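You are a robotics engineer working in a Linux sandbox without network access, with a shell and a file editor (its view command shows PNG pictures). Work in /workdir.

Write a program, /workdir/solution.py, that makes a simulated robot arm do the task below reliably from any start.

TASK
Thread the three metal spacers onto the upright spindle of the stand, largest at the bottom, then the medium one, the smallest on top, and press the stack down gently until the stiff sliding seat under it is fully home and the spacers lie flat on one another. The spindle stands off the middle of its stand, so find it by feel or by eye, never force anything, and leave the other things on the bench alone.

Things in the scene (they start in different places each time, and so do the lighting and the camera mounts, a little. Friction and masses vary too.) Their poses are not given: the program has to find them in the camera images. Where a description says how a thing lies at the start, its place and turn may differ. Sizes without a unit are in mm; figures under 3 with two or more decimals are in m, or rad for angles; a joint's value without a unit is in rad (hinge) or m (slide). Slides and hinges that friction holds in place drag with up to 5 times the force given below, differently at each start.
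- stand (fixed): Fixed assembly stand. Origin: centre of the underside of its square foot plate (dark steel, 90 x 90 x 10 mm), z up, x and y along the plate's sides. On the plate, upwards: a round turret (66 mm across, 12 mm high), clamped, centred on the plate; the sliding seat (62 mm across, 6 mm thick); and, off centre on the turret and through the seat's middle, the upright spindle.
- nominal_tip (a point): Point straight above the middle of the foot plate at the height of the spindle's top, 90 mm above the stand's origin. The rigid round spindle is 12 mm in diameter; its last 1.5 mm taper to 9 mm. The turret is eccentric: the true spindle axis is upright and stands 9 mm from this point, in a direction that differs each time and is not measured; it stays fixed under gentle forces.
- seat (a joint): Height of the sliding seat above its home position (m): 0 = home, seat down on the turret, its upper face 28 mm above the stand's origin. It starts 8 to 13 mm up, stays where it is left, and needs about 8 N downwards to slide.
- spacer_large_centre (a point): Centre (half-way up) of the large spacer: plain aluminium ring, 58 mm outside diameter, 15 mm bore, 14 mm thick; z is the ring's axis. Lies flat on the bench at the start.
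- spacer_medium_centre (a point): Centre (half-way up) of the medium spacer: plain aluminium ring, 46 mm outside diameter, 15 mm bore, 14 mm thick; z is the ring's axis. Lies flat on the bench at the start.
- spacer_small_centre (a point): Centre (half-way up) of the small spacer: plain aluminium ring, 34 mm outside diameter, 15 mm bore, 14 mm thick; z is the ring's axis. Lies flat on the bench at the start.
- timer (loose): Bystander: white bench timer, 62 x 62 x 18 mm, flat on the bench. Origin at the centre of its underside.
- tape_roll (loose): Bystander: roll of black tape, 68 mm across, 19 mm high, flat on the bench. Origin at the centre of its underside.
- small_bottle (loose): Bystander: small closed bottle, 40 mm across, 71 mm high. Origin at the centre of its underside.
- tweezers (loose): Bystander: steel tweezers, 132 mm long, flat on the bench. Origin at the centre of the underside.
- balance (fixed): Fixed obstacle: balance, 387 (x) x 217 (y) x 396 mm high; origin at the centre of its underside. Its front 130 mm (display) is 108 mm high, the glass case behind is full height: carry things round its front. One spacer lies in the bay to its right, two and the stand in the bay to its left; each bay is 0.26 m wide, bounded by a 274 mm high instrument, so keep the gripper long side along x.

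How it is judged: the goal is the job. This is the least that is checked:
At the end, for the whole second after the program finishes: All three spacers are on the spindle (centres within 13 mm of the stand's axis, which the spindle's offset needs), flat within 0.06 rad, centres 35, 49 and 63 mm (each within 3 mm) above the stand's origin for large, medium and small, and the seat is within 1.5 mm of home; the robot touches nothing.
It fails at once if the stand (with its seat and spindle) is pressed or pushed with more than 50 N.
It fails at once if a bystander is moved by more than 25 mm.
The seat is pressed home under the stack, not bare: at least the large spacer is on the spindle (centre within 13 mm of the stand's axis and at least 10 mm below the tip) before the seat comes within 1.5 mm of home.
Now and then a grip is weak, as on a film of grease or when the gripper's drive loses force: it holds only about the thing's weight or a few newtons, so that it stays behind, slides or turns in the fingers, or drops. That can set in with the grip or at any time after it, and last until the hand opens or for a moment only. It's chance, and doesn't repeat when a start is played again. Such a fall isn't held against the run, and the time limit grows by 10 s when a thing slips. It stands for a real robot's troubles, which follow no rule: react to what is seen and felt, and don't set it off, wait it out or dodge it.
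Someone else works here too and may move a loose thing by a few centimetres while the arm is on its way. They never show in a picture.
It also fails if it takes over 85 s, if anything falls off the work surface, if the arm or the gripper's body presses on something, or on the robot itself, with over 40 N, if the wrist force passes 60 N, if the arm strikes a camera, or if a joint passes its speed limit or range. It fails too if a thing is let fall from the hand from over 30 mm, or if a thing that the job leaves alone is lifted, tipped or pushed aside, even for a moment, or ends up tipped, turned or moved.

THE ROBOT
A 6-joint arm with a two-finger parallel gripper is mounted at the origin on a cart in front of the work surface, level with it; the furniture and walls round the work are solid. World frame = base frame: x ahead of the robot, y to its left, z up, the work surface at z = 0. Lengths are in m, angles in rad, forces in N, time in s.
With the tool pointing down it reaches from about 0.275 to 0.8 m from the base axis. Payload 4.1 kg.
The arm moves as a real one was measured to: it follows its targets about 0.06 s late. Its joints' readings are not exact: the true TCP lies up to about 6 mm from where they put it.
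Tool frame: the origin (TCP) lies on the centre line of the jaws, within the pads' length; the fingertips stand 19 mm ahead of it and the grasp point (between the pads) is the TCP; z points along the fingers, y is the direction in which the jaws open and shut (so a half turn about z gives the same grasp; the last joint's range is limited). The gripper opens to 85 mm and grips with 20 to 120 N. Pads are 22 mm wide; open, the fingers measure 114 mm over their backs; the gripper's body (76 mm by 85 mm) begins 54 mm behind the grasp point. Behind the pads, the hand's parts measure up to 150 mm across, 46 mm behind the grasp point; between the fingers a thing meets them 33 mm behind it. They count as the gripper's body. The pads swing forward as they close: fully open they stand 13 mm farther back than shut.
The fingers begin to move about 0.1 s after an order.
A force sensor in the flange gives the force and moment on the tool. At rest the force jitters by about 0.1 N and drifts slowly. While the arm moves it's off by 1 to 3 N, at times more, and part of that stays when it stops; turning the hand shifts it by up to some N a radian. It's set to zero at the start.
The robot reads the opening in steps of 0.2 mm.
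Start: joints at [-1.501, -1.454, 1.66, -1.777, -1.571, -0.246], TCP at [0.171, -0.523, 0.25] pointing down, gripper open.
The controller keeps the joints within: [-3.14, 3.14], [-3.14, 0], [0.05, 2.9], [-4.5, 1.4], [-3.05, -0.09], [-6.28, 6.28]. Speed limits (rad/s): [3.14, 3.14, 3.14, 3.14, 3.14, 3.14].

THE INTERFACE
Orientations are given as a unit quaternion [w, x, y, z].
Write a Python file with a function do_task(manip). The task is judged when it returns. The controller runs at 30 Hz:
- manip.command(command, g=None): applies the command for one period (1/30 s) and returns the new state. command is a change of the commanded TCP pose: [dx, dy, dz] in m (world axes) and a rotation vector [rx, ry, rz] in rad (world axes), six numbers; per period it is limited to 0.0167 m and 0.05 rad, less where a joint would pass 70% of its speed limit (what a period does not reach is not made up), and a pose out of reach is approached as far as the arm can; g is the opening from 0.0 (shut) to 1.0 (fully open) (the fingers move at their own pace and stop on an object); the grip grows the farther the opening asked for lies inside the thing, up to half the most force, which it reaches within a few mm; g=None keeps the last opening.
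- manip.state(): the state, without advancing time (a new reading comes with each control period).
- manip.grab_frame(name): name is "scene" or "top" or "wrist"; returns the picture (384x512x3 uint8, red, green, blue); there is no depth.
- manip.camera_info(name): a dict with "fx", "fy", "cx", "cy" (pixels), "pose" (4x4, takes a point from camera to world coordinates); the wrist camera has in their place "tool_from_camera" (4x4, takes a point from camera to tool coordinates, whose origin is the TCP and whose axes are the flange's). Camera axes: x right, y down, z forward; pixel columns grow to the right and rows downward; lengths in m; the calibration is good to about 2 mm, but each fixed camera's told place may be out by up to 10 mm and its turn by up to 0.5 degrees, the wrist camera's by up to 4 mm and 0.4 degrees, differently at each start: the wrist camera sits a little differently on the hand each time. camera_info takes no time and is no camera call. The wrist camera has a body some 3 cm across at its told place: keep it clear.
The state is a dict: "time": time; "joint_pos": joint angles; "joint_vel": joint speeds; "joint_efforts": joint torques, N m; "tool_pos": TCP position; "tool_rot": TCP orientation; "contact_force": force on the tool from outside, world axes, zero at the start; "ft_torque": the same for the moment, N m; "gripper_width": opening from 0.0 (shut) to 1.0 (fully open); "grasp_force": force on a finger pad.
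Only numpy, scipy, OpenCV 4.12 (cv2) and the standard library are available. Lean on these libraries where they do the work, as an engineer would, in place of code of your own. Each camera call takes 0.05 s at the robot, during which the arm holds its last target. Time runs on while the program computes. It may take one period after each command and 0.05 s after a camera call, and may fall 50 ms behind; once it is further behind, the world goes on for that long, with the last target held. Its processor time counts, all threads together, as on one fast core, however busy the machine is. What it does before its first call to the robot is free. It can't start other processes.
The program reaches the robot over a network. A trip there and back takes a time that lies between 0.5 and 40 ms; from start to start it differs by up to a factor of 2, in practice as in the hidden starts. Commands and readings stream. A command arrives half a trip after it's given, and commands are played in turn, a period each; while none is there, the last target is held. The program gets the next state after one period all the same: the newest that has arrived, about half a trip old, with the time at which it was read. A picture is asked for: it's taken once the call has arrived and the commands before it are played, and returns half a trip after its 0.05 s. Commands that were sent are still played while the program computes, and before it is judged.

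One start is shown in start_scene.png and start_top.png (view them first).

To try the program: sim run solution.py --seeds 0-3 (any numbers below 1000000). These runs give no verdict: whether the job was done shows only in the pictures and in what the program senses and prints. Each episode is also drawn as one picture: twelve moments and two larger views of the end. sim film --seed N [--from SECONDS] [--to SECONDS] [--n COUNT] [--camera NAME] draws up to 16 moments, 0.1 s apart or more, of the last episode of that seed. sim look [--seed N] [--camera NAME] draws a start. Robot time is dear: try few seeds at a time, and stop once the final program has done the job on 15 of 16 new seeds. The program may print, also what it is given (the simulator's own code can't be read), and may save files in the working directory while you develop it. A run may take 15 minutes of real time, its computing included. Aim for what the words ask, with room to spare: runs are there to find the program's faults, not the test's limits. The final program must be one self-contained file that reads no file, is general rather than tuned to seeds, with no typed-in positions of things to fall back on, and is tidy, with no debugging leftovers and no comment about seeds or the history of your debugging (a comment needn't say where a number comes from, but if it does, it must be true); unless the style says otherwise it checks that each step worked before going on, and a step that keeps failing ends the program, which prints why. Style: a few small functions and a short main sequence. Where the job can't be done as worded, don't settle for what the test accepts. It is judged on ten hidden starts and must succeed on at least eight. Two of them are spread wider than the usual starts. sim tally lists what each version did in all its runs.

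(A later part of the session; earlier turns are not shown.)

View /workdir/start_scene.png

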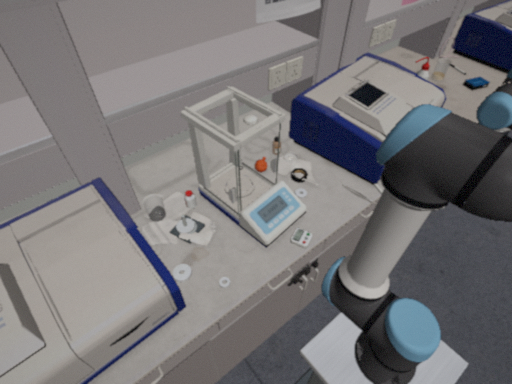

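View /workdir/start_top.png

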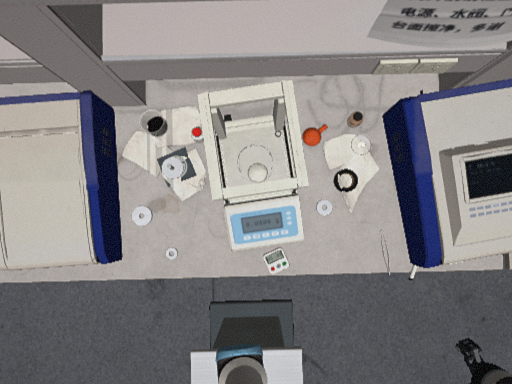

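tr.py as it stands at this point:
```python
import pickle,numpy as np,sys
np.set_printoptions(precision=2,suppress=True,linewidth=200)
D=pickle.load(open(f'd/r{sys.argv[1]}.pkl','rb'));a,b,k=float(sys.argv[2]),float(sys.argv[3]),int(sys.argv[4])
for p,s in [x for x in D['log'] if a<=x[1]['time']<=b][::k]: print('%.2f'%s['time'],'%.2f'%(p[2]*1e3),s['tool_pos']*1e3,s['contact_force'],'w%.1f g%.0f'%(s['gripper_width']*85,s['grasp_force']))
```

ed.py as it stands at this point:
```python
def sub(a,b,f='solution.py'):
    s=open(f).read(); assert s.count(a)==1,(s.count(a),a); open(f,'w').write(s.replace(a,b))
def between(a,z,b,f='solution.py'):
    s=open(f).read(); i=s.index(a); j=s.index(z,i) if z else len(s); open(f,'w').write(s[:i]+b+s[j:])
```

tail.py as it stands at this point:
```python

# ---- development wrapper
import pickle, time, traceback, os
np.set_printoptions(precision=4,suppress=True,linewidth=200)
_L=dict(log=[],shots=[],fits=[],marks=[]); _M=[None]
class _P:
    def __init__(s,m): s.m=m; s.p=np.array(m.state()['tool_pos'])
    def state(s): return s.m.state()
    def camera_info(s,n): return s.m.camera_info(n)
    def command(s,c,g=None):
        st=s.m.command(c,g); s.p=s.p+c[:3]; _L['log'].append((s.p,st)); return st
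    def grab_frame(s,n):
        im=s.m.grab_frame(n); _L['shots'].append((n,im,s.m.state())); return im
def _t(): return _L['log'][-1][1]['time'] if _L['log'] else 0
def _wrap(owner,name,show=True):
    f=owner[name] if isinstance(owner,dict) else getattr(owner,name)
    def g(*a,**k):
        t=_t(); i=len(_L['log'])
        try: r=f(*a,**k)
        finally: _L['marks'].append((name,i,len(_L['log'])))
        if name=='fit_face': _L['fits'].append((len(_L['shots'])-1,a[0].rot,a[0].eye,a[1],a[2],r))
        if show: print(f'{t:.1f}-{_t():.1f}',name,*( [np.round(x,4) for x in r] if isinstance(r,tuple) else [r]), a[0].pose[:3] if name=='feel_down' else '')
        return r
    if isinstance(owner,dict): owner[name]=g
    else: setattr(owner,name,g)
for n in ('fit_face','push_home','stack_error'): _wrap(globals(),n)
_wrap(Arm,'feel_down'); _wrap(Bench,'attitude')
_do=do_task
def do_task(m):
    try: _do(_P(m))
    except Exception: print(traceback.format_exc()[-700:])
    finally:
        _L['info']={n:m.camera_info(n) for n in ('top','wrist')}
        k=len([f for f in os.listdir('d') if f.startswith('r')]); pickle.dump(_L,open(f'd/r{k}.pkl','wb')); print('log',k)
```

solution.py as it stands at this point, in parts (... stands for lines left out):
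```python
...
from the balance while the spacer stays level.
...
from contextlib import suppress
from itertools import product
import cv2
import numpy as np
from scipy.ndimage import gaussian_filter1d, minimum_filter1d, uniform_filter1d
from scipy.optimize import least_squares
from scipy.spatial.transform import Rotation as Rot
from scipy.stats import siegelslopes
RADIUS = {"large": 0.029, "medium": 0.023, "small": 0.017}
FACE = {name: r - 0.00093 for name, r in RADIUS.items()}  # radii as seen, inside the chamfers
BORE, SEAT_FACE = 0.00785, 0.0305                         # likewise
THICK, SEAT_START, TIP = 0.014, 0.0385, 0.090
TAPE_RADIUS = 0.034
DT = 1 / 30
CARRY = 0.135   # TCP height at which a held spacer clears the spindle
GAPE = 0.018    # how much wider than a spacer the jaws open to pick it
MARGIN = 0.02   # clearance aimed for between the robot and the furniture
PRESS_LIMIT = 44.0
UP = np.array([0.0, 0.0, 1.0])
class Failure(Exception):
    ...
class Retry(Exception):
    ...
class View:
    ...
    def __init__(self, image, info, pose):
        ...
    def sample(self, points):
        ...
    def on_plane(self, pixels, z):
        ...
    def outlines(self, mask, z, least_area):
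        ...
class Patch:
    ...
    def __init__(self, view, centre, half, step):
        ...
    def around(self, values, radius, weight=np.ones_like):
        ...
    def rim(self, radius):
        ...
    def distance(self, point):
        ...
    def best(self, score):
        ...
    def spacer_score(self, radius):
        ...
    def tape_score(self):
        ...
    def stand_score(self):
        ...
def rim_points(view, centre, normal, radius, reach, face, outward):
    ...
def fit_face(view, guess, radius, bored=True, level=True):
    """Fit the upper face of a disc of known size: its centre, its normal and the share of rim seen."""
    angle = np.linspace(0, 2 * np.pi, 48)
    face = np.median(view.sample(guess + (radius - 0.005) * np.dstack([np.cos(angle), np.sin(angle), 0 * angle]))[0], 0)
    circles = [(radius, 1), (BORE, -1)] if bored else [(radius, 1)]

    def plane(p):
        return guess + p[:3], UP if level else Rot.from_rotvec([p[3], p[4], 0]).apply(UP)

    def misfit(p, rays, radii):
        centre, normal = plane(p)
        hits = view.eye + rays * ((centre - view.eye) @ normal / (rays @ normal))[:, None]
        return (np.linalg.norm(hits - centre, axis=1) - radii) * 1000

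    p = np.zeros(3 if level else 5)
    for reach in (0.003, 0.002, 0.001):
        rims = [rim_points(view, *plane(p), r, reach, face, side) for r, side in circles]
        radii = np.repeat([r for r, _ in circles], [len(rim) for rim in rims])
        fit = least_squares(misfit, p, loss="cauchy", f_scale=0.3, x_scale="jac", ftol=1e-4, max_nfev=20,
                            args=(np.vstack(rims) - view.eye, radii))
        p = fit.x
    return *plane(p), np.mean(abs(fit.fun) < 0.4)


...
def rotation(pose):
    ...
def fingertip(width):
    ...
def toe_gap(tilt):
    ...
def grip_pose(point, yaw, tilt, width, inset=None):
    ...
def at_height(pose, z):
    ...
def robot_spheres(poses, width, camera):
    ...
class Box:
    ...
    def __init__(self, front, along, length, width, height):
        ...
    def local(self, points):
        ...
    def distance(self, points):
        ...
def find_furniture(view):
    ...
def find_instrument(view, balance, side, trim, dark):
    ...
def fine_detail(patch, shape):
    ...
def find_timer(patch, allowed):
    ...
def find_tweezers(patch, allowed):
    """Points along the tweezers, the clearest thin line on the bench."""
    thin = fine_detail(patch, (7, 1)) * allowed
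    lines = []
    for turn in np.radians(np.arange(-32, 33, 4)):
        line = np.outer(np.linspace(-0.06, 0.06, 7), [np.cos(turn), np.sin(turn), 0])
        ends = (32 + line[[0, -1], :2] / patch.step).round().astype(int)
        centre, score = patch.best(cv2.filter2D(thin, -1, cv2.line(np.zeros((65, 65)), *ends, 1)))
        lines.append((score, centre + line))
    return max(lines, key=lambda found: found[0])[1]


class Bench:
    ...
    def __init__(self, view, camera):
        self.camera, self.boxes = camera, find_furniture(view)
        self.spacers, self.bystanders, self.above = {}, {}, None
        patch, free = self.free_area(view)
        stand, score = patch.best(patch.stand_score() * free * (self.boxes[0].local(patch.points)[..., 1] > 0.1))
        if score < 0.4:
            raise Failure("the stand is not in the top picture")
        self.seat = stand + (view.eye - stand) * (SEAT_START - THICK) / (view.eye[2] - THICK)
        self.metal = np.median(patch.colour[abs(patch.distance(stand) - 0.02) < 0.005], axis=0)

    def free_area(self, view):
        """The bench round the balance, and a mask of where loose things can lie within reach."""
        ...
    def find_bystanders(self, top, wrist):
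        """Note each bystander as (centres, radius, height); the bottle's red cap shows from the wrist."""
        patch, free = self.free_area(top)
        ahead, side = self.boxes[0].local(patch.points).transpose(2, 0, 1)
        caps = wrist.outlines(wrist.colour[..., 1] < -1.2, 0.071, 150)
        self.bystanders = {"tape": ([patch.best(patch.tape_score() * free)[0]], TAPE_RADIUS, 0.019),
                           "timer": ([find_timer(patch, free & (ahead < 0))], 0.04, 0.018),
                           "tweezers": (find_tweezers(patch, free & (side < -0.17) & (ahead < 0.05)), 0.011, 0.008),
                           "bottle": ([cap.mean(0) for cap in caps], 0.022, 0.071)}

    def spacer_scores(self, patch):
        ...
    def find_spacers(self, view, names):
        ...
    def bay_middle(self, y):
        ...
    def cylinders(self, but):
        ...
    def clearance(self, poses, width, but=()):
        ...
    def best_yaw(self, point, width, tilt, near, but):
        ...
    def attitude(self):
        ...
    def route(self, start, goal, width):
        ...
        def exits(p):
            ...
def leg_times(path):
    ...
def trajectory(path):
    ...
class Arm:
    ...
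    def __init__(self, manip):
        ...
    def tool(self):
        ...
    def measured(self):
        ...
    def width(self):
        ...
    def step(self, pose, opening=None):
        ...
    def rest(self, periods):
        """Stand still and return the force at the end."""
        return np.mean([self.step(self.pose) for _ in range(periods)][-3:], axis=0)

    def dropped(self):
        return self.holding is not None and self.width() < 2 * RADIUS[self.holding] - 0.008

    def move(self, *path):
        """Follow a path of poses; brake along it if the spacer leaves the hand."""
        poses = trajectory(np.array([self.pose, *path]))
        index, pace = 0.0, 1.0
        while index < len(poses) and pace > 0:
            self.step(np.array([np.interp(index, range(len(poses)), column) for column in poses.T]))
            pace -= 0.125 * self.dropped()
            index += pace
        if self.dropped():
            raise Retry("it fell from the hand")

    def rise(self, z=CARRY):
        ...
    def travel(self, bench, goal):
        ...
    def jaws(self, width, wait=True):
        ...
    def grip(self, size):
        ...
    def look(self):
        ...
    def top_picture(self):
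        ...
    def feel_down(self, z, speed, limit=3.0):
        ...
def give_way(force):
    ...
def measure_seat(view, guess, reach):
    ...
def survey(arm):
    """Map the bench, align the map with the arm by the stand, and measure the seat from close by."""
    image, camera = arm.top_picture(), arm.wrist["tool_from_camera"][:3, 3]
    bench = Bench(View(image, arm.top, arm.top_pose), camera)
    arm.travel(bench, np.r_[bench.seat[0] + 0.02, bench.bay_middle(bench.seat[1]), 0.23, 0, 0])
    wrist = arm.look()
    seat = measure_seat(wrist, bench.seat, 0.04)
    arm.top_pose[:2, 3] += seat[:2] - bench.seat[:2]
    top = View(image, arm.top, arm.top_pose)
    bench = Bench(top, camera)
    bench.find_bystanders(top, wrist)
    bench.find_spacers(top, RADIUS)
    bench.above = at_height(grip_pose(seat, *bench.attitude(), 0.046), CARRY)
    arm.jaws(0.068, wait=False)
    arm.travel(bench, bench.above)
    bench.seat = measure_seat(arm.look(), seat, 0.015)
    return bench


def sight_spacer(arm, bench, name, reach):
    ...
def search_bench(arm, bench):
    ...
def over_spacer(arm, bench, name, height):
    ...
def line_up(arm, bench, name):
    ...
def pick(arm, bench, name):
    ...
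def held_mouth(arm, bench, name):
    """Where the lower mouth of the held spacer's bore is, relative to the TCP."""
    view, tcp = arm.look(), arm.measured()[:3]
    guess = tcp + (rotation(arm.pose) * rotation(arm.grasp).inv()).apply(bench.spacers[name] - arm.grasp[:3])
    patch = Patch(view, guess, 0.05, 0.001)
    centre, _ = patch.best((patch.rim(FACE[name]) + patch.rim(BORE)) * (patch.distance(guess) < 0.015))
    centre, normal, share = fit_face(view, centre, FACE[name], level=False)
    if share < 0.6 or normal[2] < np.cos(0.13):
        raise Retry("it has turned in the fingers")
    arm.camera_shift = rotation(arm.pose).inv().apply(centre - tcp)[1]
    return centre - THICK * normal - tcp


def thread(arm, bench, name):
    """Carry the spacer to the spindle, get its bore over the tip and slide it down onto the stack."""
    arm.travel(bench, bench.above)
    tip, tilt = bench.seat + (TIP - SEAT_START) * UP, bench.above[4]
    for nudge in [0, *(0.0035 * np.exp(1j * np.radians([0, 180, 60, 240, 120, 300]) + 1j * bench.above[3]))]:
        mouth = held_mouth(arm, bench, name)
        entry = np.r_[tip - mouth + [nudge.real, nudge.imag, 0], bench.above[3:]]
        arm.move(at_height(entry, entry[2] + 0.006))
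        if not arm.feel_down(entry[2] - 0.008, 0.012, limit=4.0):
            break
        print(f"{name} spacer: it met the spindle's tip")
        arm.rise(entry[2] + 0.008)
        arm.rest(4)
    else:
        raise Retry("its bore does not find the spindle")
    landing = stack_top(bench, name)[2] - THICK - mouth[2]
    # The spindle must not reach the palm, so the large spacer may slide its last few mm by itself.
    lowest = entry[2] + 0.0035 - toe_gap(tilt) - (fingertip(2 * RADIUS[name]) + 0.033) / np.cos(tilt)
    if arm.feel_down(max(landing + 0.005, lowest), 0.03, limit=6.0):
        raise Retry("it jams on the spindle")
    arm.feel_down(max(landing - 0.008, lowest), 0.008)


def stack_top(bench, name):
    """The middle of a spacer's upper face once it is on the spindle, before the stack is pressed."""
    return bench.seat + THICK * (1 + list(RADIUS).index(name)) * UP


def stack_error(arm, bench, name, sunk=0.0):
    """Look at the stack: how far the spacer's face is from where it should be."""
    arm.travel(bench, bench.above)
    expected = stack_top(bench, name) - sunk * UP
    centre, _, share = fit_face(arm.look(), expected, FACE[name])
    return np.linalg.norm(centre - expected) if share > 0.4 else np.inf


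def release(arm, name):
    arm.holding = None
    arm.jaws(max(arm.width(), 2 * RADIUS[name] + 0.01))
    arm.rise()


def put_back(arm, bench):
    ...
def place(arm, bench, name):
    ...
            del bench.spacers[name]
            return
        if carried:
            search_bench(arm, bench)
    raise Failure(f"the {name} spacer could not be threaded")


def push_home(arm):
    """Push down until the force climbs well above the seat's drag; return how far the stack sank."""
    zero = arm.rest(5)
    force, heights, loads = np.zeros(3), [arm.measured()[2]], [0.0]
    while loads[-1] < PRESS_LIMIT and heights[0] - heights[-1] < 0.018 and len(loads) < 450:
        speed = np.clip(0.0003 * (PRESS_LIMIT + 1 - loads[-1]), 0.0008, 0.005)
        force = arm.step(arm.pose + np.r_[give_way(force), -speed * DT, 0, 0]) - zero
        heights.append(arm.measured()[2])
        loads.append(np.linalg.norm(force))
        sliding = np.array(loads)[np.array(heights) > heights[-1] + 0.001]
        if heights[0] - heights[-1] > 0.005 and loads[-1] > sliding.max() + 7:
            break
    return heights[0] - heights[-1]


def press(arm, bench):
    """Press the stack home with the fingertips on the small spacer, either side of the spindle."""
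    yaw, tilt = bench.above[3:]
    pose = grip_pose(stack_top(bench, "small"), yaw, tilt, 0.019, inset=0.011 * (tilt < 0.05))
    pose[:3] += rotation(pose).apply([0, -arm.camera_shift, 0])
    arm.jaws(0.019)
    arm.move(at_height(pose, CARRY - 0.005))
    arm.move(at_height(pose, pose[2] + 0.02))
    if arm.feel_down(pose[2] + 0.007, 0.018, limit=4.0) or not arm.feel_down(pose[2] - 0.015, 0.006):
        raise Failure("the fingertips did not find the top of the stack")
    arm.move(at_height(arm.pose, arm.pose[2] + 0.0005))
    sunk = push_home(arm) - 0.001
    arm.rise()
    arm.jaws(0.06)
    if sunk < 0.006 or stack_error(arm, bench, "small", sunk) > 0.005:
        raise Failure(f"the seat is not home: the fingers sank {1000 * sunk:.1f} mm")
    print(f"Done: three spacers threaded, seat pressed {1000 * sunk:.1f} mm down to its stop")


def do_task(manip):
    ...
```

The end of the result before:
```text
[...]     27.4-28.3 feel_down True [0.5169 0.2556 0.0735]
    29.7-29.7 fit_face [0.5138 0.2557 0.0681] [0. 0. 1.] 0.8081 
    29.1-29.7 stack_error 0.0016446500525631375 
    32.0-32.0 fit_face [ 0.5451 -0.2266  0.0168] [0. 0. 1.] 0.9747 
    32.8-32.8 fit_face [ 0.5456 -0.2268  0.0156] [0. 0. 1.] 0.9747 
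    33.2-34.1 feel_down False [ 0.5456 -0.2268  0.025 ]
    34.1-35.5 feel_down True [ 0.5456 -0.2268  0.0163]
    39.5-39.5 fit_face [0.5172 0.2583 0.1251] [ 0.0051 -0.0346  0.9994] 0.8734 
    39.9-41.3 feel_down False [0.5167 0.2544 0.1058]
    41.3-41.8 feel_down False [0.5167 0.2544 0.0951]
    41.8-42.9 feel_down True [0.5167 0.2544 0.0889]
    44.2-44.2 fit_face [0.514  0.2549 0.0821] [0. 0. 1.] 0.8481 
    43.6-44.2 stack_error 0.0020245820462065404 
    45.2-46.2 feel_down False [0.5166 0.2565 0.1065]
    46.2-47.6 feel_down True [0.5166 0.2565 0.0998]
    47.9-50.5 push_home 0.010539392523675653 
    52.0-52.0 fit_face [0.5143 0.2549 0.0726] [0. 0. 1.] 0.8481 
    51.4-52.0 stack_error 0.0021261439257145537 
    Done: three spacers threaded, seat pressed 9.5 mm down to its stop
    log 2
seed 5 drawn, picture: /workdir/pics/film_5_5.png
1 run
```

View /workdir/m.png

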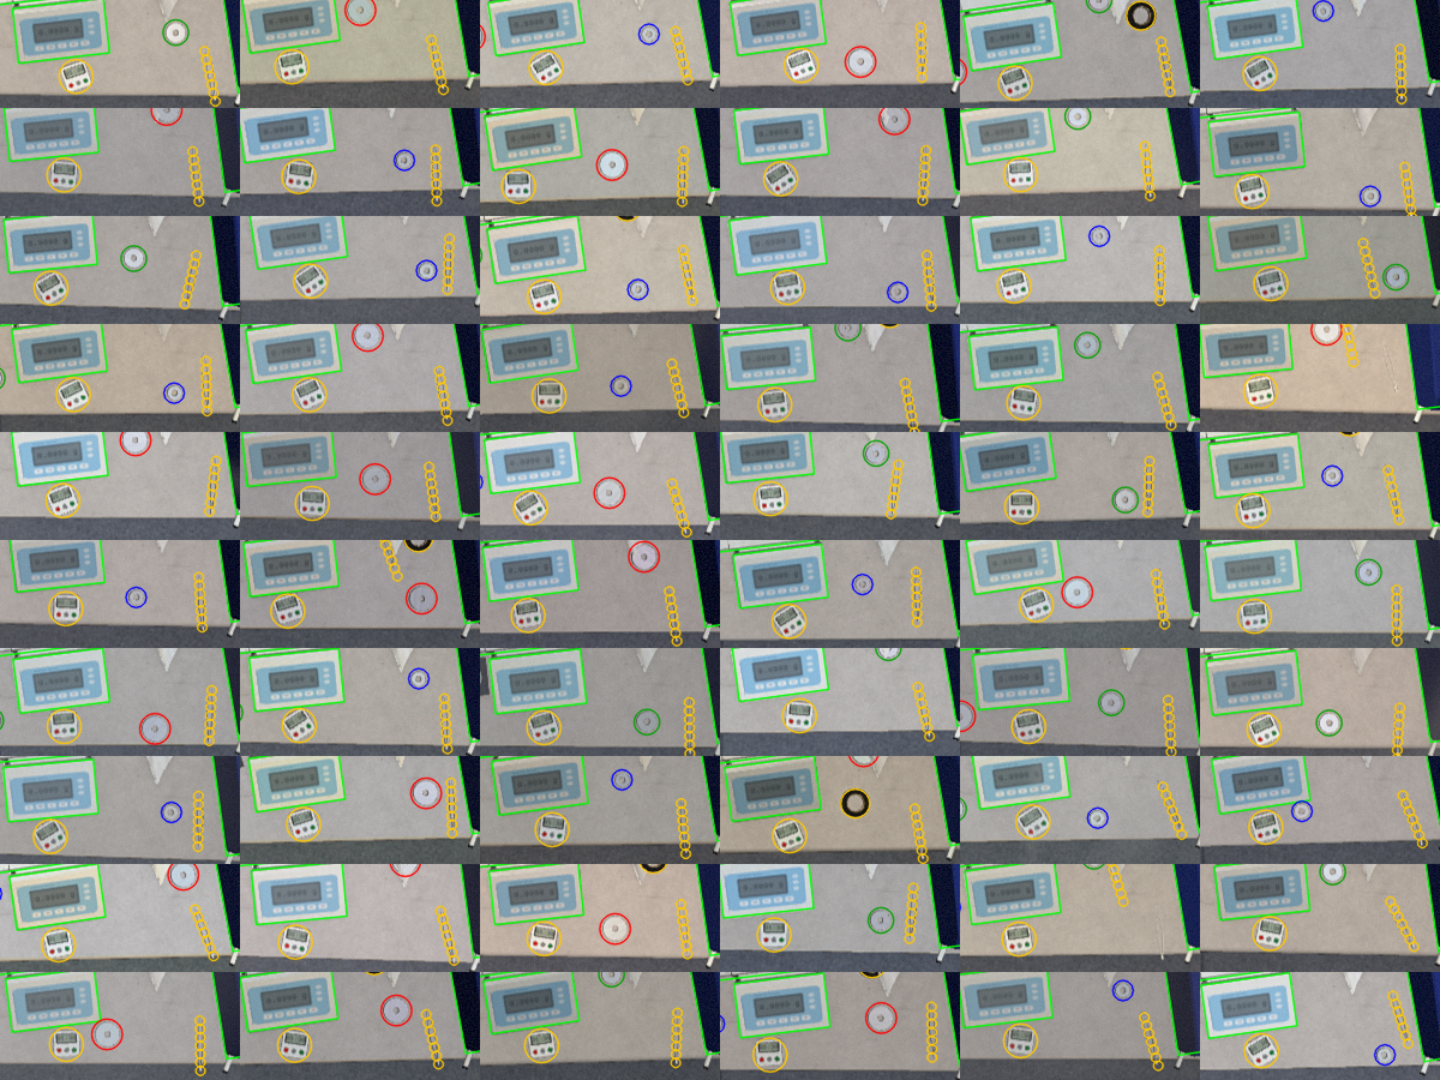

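```bash
cd /workdir; python3 - <<'E'
import pickle,cv2,numpy as np
D=pickle.load(open('d/r1.pkl','rb'));E=pickle.load(open('d/r2.pkl','rb'))
ims=[D['shots'][D['fits'][k][0]][1][190:380,130:320] for k in (1,-1)]+[E['shots'][-1][1][100:290,130:320]]
cv2.imwrite('m.png',np.hstack([cv2.resize(np.clip(i[...,::-1]*1.6,0,255).astype('u1'),None,fx=2.6,fy=2.6,interpolation=2) for i in ims]))
E
python3 tr.py 2 47.4 50.9 3; python3 tr.py 2 9.5 11 2
```

View /workdir/m.png

```text
47.41 100.13 [516.61 256.47 100.44] [0.93 0.34 0.02] w19.0 g0
47.51 99.53 [516.62 256.45  99.83] [0.52 0.21 1.68] w19.0 g1
47.61 99.78 [516.77 256.5   99.84] [0.82 0.53 1.79] w19.0 g1
47.71 99.93 [516.65 256.47  99.89] [0.97 0.32 0.27] w19.0 g0
47.81 100.10 [516.61 256.48 100.01] [0.99 0.23 0.26] w19.0 g0
47.91 100.25 [516.62 256.49 100.16] [1.   0.23 0.57] w19.0 g0
48.01 100.27 [516.61 256.47 100.27] [0.82 0.43 0.03] w19.0 g0
48.11 100.27 [516.62 256.46 100.25] [0.97 0.29 0.28] w19.0 g0
48.21 99.77 [516.65 256.46 100.06] [0.79 0.29 0.23] w19.0 g0
48.31 99.27 [516.74 256.49  99.76] [-0.01 -0.28  6.1 ] w19.0 g3
48.41 98.77 [516.96 256.56  99.67] [-0.74 -0.59  9.91] w19.0 g5
48.51 98.27 [516.99 256.56  99.26] [-1.19 -0.62 10.01] w19.0 g5
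48.61 97.77 [516.97 256.57  98.76] [-1.07 -0.33 10.25] w19.0 g5
48.71 97.27 [516.98 256.56  98.28] [-0.96 -0.68 10.14] w19.0 g5
48.81 96.77 [516.98 256.57  97.75] [-1.06 -0.81 10.11] w19.0 g5
48.91 96.27 [516.98 256.56  97.28] [-1.19 -1.    9.93] w19.0 g5
49.01 95.77 [517.   256.56  96.78] [-1.29 -0.79  9.89] w19.0 g5
49.11 95.27 [517.   256.56  96.28] [-1.23 -0.58  9.75] w19.0 g5
49.21 94.77 [517.02 256.57  95.8 ] [-0.74 -0.69  9.62] w19.0 g5
49.31 94.27 [516.98 256.58  95.27] [-1.09 -0.91  9.59] w19.0 g5
49.41 93.77 [517.   256.58  94.81] [-0.95 -0.77 10.07] w19.0 g5
49.51 93.27 [516.99 256.59  94.28] [-1.13 -1.01 10.01] w19.0 g5
49.61 92.77 [516.99 256.58  93.78] [-0.67 -0.91  9.67] w19.0 g5
49.71 92.27 [517.01 256.56  93.29] [-1.05 -0.52 10.17] w19.0 g5
49.81 91.77 [516.98 256.58  92.77] [-1.04 -1.16 10.33] w19.0 g5
49.91 91.27 [516.99 256.56  92.28] [-1.11 -0.67 10.09] w19.0 g5
50.01 90.77 [516.99 256.58  91.78] [-1.1  -0.71 10.43] w19.0 g5
50.11 90.27 [516.98 256.56  91.28] [-0.89 -0.73  9.97] w19.0 g5
50.21 89.77 [517.   256.58  90.79] [-1.1  -0.93 10.24] w19.0 g5
50.31 89.27 [516.98 256.57  90.26] [-1.11 -0.79 10.07] w19.0 g5
50.41 88.77 [517.04 256.57  89.83] [-1.9  -0.93 14.08] w19.0 g7
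50.51 88.27 [517.26 256.65  89.71] [-2.42 -0.99 18.5 ] w19.0 g9
50.61 91.97 [517.07 256.57  90.11] [1.09 0.02 0.38] w19.0 g0
50.71 104.57 [516.34 256.4   96.58] [ 0.59  0.28 -1.72] w19.0 g0
50.81 120.15 [516.51 256.43 111.2 ] [ 1.63 -0.02  0.48] w19.0 g0
9.51 10.92 [497.71 157.84  11.38] [ 1.35 -0.34  0.44] w75.9 g0
9.57 10.39 [497.69 157.82  10.82] [ 1.35 -0.16  0.36] w75.9 g0
9.64 9.85 [497.72 157.84  10.31] [ 1.5  -0.2   0.58] w75.9 g0
9.71 9.32 [497.75 157.82   9.85] [-2.04 -0.58 11.54] w76.1 g6
9.78 10.19 [497.72 157.83   9.93] [-1.55 -0.72  6.25] w76.1 g3
9.84 11.85 [497.66 157.83  10.5 ] [ 1.22 -0.01 -0.06] w75.9 g0
9.91 13.85 [497.63 157.8   12.11] [ 1.46  0.18 -0.12] w75.9 g0
9.97 15.84 [497.66 157.83  14.12] [ 1.49  0.07 -0.05] w75.9 g0
10.04 17.84 [497.7  157.82  16.17] [ 1.3  -0.12  0.19] w75.9 g0
10.11 18.84 [497.73 157.83  18.01] [1.87 0.07 0.11] w75.9 g0
10.18 18.84 [497.77 157.83  18.86] [ 1.6  -0.14 -0.  ] w75.9 g0
10.24 18.84 [497.75 157.84  18.93] [ 1.47 -0.01 -0.59] w73.7 g0
10.31 18.84 [497.71 157.82  18.85] [ 1.52 -0.15 -0.34] w64.4 g0
10.38 18.84 [497.74 157.81  18.88] [ 1.34 -0.21 -0.53] w60.2 g0
10.44 18.84 [497.74 157.83  18.86] [ 1.32  0.14 -0.42] w58.2 g0
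10.51 18.84 [497.75 157.81  18.86] [ 0.81 -0.13  3.23] w56.3 g4
10.57 18.84 [497.99 157.85  19.18] [ 0.09 -0.29  7.8 ] w55.0 g47
10.64 18.84 [498.08 157.87  19.34] [ 0.53 -0.18  7.75] w54.5 g62
10.71 18.84 [498.1  157.84  19.33] [ 0.51 -0.16  7.91] w54.5 g62
10.78 18.84 [498.07 157.87  19.31] [ 0.58 -0.32  7.72] w54.5 g62
10.84 19.21 [498.09 157.85  19.34] [ 1.08 -0.19  6.84] w54.5 g62
10.91 22.54 [497.73 157.81  19.84] [ 1.   -0.21 -2.43] w54.5 g63
10.97 30.32 [497.37 157.8   23.53] [ 1.61  0.3  -2.15] w54.5 g63
```

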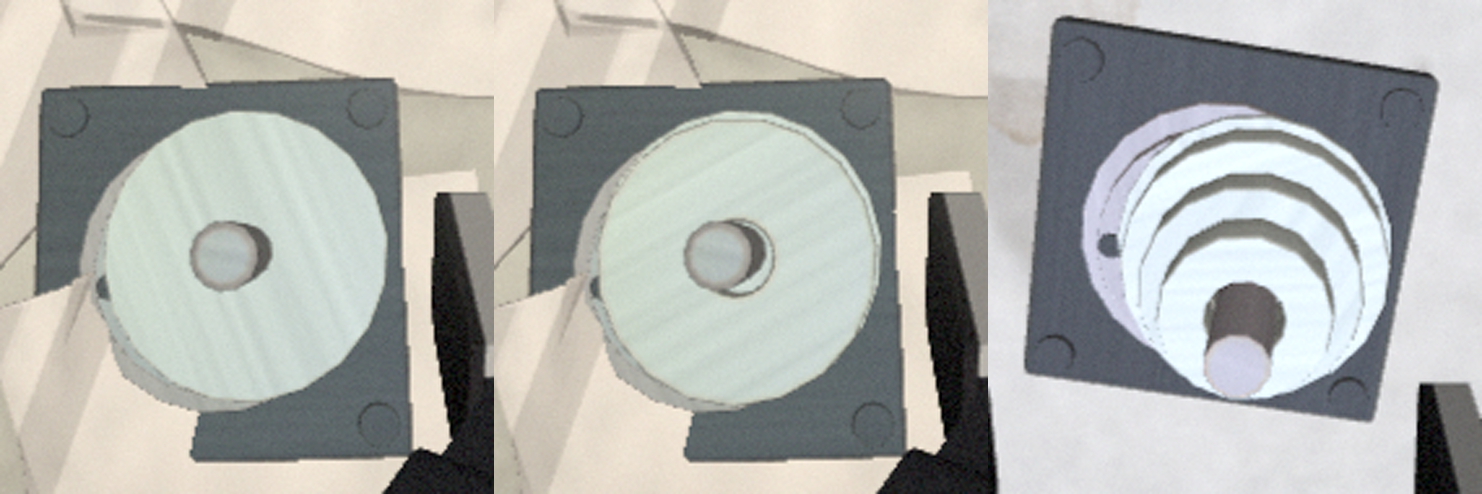

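```bash
cd /workdir; python3 - <<'E'
from ed import *
sub("for reach in (0.003, 0.002, 0.001):","for reach in (0.0016, 0.0012, 0.0008):")
sub("(side < -0.17) & (ahead < 0.05)","(side < -0.17) & (ahead < 0.015)")
sub("    return max(lines, key=lambda found: found[0])[1]","    score, line = max(lines, key=lambda found: found[0])\n    return line if score > 1.3 else []")
sub("self.spacers, self.bystanders, self.above = {}, {}, None","self.spacers, self.bystanders = {}, {}")
sub("< 0.005], axis=0)\n","""< 0.005], axis=0)
        self.lookout = np.r_[self.seat[0] + 0.02, self.bay_middle(self.seat[1]), 0.23, 0, 0]  # sees the stand aslant
        self.above = None  # the working pose over the spindle
""")
sub("np.r_[bench.seat[0] + 0.02, bench.bay_middle(bench.seat[1]), 0.23, 0, 0]","bench.lookout")
sub('''    landing = stack_top''','''    arm.rest(3)
    if held_mouth(arm, bench, name)[2] > mouth[2] + 0.0045:
        raise Retry("the spindle has pushed it up in the fingers")
    landing = stack_top''')
sub('''    view, tcp = arm.look(), arm.measured()[:3]
''','''    view, tcp = arm.look(), arm.measured()[:3]
    arm.check_hold()
''')
sub('''        if self.dropped():
            raise Retry("it fell from the hand")
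''','''        self.check_hold()
''')
sub('''    def move(self''','''    def check_hold(self):
        if self.dropped():
            raise Retry("it slipped from the hand")

    def move(self''')
between("def stack_error","def release",'''def on_stack(arm, bench, name, sunk=0.0):
    """Look at the stack aslant: is the spacer on the spindle at its height?"""
    arm.jaws(0.085, wait=False)
    arm.travel(bench, bench.lookout)
    view = arm.look()
    expected = stack_top(bench, name) + bench.lookout_shift - sunk * UP
    patch = Patch(view, expected, 0.04, 0.0007)
    centre, _ = patch.best(patch.rim(FACE[name]) * (patch.distance(expected) < 0.003))
    centre, _, share = fit_face(view, centre, FACE[name])
    return share > 0.5 and np.linalg.norm(centre - expected) < 0.006


''')
sub("        self.above = None ","        self.lookout_shift = np.zeros(3)  # the seat as seen from there, less as seen from above it\n        self.above = None ")
sub("    return bench\n","    bench.lookout_shift = seat - bench.seat\n    return bench\n")
between("def place","def push_home",'''def recover(arm, bench, name):
    """Empty the hand after a mishap and find the spacer; True if it has fallen onto the spindle."""
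    if arm.holding and not arm.dropped():
        with suppress(Retry):
            put_back(arm, bench)
    carried = arm.holding and np.linalg.norm(arm.pose[:2] - arm.grasp[:2]) > 0.02
    release(arm, name)
    if carried and np.linalg.norm(arm.pose[:2] - bench.above[:2]) < 0.02 and on_stack(arm, bench, name):
        return True
    if carried:
        search_bench(arm, bench)
    return False


def place(arm, bench, name):
    """Get one spacer onto the spindle, starting over when it slips, turns or has been moved."""
    for _ in range(5):
        try:
            line_up(arm, bench, name)
            pick(arm, bench, name)
            thread(arm, bench, name)
            release(arm, name)
            break
        except Retry as trouble:
            print(f"{name} spacer: {trouble}")
            if recover(arm, bench, name):
                break
    else:
        raise Failure(f"the {name} spacer could not be threaded")
    del bench.spacers[name]


''')
between("    arm.jaws(0.019)\n","    arm.move(at_height(pose, pose[2] + 0.02))",'''    arm.jaws(0.019)
    arm.travel(bench, at_height(pose, CARRY))
''')
between("    arm.jaws(0.06)\n","    print(f\"Done",'''    if not 0.006 < sunk < 0.016:
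        raise Failure(f"the seat is not home: the fingers sank {1000 * sunk:.1f} mm")
    if not on_stack(arm, bench, "small", sunk):
        raise Failure("the pressed stack does not look right")
''')
sub("    arm.jaws(0.085, wait=False)\n    arm.travel(bench, bench.lookout)\n    view","    arm.travel(bench, bench.lookout)\n    view")
sub("'stack_error'","'on_stack'","tail.py")
sub("_wrap(Arm,'feel_down');","_wrap(Arm,'feel_down',False);","tail.py")
E
cat solution.py tail.py > dev.py; sim run dev.py --seeds 1,39,47,21
```

```text
seed 1: ran (66.72 s, 0.6 s of it while the program computed)
  peaks (forces smoothed over 0.04 s; joint_speed as a share of its limit): {'wrist_N': 18.03, 'joint_speed': 0.64}
  printed:
    3.6-3.6 fit_face [0.693  0.1837 0.042 ] [0. 0. 1.] 1.0 
    3.6-3.6 attitude 0.3491 0.5236 
    6.3-6.3 fit_face [0.6927 0.1826 0.0399] [0. 0. 1.] 0.9901 
    8.9-8.9 fit_face [ 0.5303 -0.2234  0.0149] [0. 0. 1.] 0.9748 
    9.8-9.8 fit_face [ 0.5302 -0.2235  0.0156] [0. 0. 1.] 1.0 
    17.1-17.1 fit_face [0.6921 0.1847 0.1307] [0.0082 0.0152 0.9999] 0.958 
    19.1-19.1 fit_face [0.6927 0.1828 0.0972] [-0.0059  0.0107  0.9999] 0.9664 
    24.3-24.3 fit_face [0.5007 0.153  0.0149] [0. 0. 1.] 0.9899 
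    25.2-25.2 fit_face [0.5017 0.153  0.0153] [0. 0. 1.] 1.0 
    31.8-31.8 fit_face [0.693  0.1847 0.1294] [ 0.0047 -0.0032  1.    ] 0.9293 
    33.8-33.8 fit_face [0.6927 0.1824 0.0988] [-0.005   0.0584  0.9983] 0.8485 
    37.9-37.9 fit_face [0.5095 0.231  0.0144] [0. 0. 1.] 1.0 
    38.8-38.8 fit_face [0.5094 0.2313 0.0149] [0. 0. 1.] 1.0 
    small spacer: the grip is not firm
    44.2-44.2 fit_face [0.5083 0.2315 0.0147] [0. 0. 1.] 0.9873 
    45.1-45.1 fit_face [0.5083 0.2318 0.0148] [0. 0. 1.] 1.0 
    51.3-51.3 fit_face [0.6936 0.1851 0.1287] [-0.0489  0.0427  0.9979] 0.8608 
    53.2-53.2 fit_face [0.6919 0.1831 0.0976] [-0.0698  0.1021  0.9923] 0.8987 
    59.7-62.7 push_home 0.011405224759256191 
    65.4-65.4 fit_face [0.6952 0.1841 0.0824] [0. 0. 1.] 0.8734 
    63.2-65.4 on_stack False 
    Stopped: the pressed stack does not look right
    log 4
seed 39: stopped at 95.01 s: out of time (95.01 s, 0.51 s of it while the program computed)
  peaks (forces smoothed over 0.04 s; joint_speed as a share of its limit): {'wrist_N': 16.55, 'joint_speed': 0.51}
  printed:
    3.5-3.5 fit_face [0.6712 0.1854 0.044 ] [0. 0. 1.] 0.8812 
    3.5-3.5 attitude 0.5236 0.4363 
    6.0-6.0 fit_face [0.6728 0.1862 0.0431] [0. 0. 1.] 1.0 
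    8.0-8.0 fit_face [0.5484 0.1783 0.0173] [0. 0. 1.] 0.9916 
    8.9-8.9 fit_face [0.549  0.1789 0.017 ] [0. 0. 1.] 1.0 
    15.7-15.7 fit_face [0.6726 0.1824 0.131 ] [ 0.0156 -0.0025  0.9999] 0.9916 
    17.7-17.7 fit_face [0.6728 0.1862 0.1005] [-0.0134  0.0071  0.9999] 1.0 
    24.1-24.1 fit_face [ 0.5563 -0.3179  0.0171] [0. 0. 1.] 0.899 
    25.0-25.0 fit_face [ 0.5571 -0.3182  0.0168] [0. 0. 1.] 0.9091 
    medium spacer: the grip is not firm
    30.6-30.6 fit_face [ 0.5531 -0.3201  0.0178] [0. 0. 1.] 0.8687 
    31.5-31.5 fit_face [ 0.5539 -0.3206  0.0173] [0. 0. 1.] 0.8485 
    39.5-39.5 fit_face [0.6731 0.1828 0.1292] [0.0203 0.0228 0.9995] 0.9192 
    41.4-41.4 fit_face [0.673  0.1866 0.0998] [0.0427 0.0313 0.9986] 0.9798 
    45.8-45.8 fit_face [0.4038 0.2483 0.0176] [0. 0. 1.] 1.0 
    46.6-46.6 fit_face [0.4039 0.2486 0.017 ] [0. 0. 1.] 1.0 
    53.0-53.0 fit_face [0.6745 0.1832 0.1296] [ 0.221  -0.1993  0.9547] 0.8861 
    small spacer: it has turned in the fingers
    58.6-58.6 fit_face [0.4074 0.2492 0.0174] [0. 0. 1.] 1.0 
    59.5-59.5 fit_face [0.4076 0.2495 0.0169] [0. 0. 1.] 1.0 
    65.9-65.9 fit_face [0.6742 0.1833 0.1275] [ 0.1571 -0.0964  0.9829] 0.8861 
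    small spacer: it has turned in the fingers
    71.5-71.5 fit_face [0.4111 0.2501 0.0171] [0. 0. 1.] 1.0 
    72.4-72.4 fit_face [0.4113 0.2504 0.0169] [0. 0. 1.] 1.0 
    78.8-78.8 fit_face [0.674  0.1832 0.128 ] [ 0.1618 -0.0282  0.9864] 0.9747 
    small spacer: it has turned in the fingers
    84.4-84.4 fit_face [0.4145 0.2505 0.0171] [0. 0. 1.] 1.0 
    85.2-85.2 fit_face [0.4146 0.2509 0.017 ] [0. 0. 1.] 1.0 
    91.6-91.6 fit_face [0.674  0.1831 0.1291] [ 0.2137 -0.1485  0.9655] 0.8228 
    small spacer: it has turned in the fingers
seed 47: ran (56.95 s, 0.65 s of it while the program computed)
  peaks (forces smoothed over 0.04 s; joint_speed as a share of its limit): {'wrist_N': 18.0, 'joint_speed': 0.62}
  printed:
    3.4-3.4 fit_face [0.6115 0.1783 0.0385] [0. 0. 1.] 0.9802 
    3.4-3.4 attitude -0.8727 0.3491 
    5.4-5.4 fit_face [0.61   0.178  0.0377] [0. 0. 1.] 0.9901 
    6.7-6.7 fit_face [0.4314 0.1783 0.0141] [0. 0. 1.] 1.0 
    7.6-7.6 fit_face [0.4327 0.1782 0.0141] [0. 0. 1.] 1.0 
    13.2-13.2 fit_face [0.6106 0.1778 0.1276] [ 0.0171 -0.0226  0.9996] 0.9664 
    15.2-15.2 fit_face [0.6102 0.1777 0.0949] [ 0.0125 -0.0098  0.9999] 0.9748 
    20.5-20.5 fit_face [0.4358 0.266  0.0135] [0. 0. 1.] 1.0 
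    21.4-21.4 fit_face [0.4354 0.2664 0.014 ] [0. 0. 1.] 1.0 
    28.2-28.2 fit_face [0.611  0.1773 0.1261] [ 0.0128 -0.0355  0.9993] 0.9899 
    30.1-30.1 fit_face [0.6101 0.1775 0.095 ] [ 0.0021 -0.0156  0.9999] 0.9798 
    35.1-35.1 fit_face [ 0.4392 -0.1529  0.0146] [0. 0. 1.] 1.0 
    36.0-36.0 fit_face [ 0.4397 -0.1523  0.0142] [0. 0. 1.] 1.0 
    42.7-42.7 fit_face [0.6114 0.177  0.1248] [ 0.0784 -0.0552  0.9954] 0.8861 
    44.6-44.6 fit_face [0.6112 0.1773 0.0945] [ 0.1028 -0.0594  0.9929] 0.9241 
    50.9-53.6 push_home 0.01062488234292 
    55.6-55.6 fit_face [0.612  0.1776 0.0705] [0. 0. 1.] 0.8101 
    54.1-55.6 on_stack True 
    Done: three spacers threaded, seat pressed 9.6 mm down to its stop
    log 3
seed 21: stopped at 105.01 s: out of time (105.01 s, 0.52 s of it while the program computed)
  peaks (forces smoothed over 0.04 s; joint_speed as a share of its limit): {'wrist_N': 13.79, 'joint_speed': 0.67}
  printed:
    3.5-3.5 fit_face [0.6792 0.2047 0.0462] [0. 0. 1.] 0.9901 
    3.5-3.5 attitude -1.0472 0.4363 
    6.3-6.3 fit_face [0.6758 0.2057 0.0452] [0. 0. 1.] 0.9901 
    7.5-7.5 fit_face [0.5218 0.175  0.0167] [0. 0. 1.] 1.0 
    8.3-8.3 fit_face [0.5231 0.1753 0.0173] [0. 0. 1.] 1.0 
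    14.2-14.2 fit_face [0.6775 0.2042 0.1316] [ 0.0027 -0.0148  0.9999] 0.9664 
    16.2-16.2 fit_face [0.6758 0.2055 0.1029] [0.0118 0.0188 0.9998] 0.9412 
    22.9-22.9 fit_face [ 0.593 -0.247  0.017] [0. 0. 1.] 1.0 
    23.9-23.9 fit_face [ 0.5925 -0.2468  0.0175] [0. 0. 1.] 1.0 
    32.4-32.4 fit_face [0.6779 0.2035 0.131 ] [ 0.0184 -0.017   0.9997] 0.8788 
    34.4-34.4 fit_face [0.676  0.2053 0.1026] [ 0.042  -0.0197  0.9989] 0.8687 
    39.3-39.3 fit_face [0.4076 0.3021 0.0163] [0. 0. 1.] 1.0 
    40.2-40.2 fit_face [0.4073 0.3025 0.0166] [0. 0. 1.] 1.0 
    47.4-47.4 fit_face [0.6788 0.2016 0.1293] [ 0.008  -0.2295  0.9733] 0.962 
    small spacer: it has turned in the fingers
    53.7-53.7 fit_face [0.4098 0.3028 0.016 ] [0. 0. 1.] 0.9747 
    54.6-54.6 fit_face [0.4096 0.3031 0.0165] [0. 0. 1.] 1.0 
    61.7-61.7 fit_face [0.6782 0.2027 0.129 ] [-0.1474 -0.1957  0.9695] 0.8734 
    small spacer: it has turned in the fingers
    68.2-68.2 fit_face [0.4121 0.3018 0.0166] [0. 0. 1.] 0.9873 
    69.1-69.1 fit_face [0.4118 0.3027 0.0168] [0. 0. 1.] 1.0 
    76.3-76.3 fit_face [0.6781 0.2027 0.1297] [-0.1852 -0.191   0.9639] 0.8734 
    small spacer: it has turned in the fingers
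    82.6-82.6 fit_face [0.4143 0.302  0.0163] [0. 0. 1.] 1.0 
    83.5-83.5 fit_face [0.4141 0.3023 0.0168] [0. 0. 1.] 1.0 
    90.7-90.7 fit_face [0.678  0.2029 0.1265] [-0.2029 -0.1754  0.9634] 0.8861 
    small spacer: it has turned in the fingers
    97.0-97.0 fit_face [0.4162 0.3012 0.016 ] [0. 0. 1.] 1.0 
    97.9-97.9 fit_face [0.4159 0.3015 0.0164] [0. 0. 1.] 1.0 
    105.0-105.0 fit_face [0.6781 0.2028 0.1291] [-0.1557 -0.1859  0.9702] 0.8987 
    small spacer: it has turned in the fingers
seed 1 drawn, picture: /workdir/pics/film_9_1.png
seed 21 drawn, picture: /workdir/pics/film_9_21.png
seed 39 drawn, picture: /workdir/pics/film_9_39.png
seed 47 drawn, picture: /workdir/pics/film_9_47.png
4 run
```

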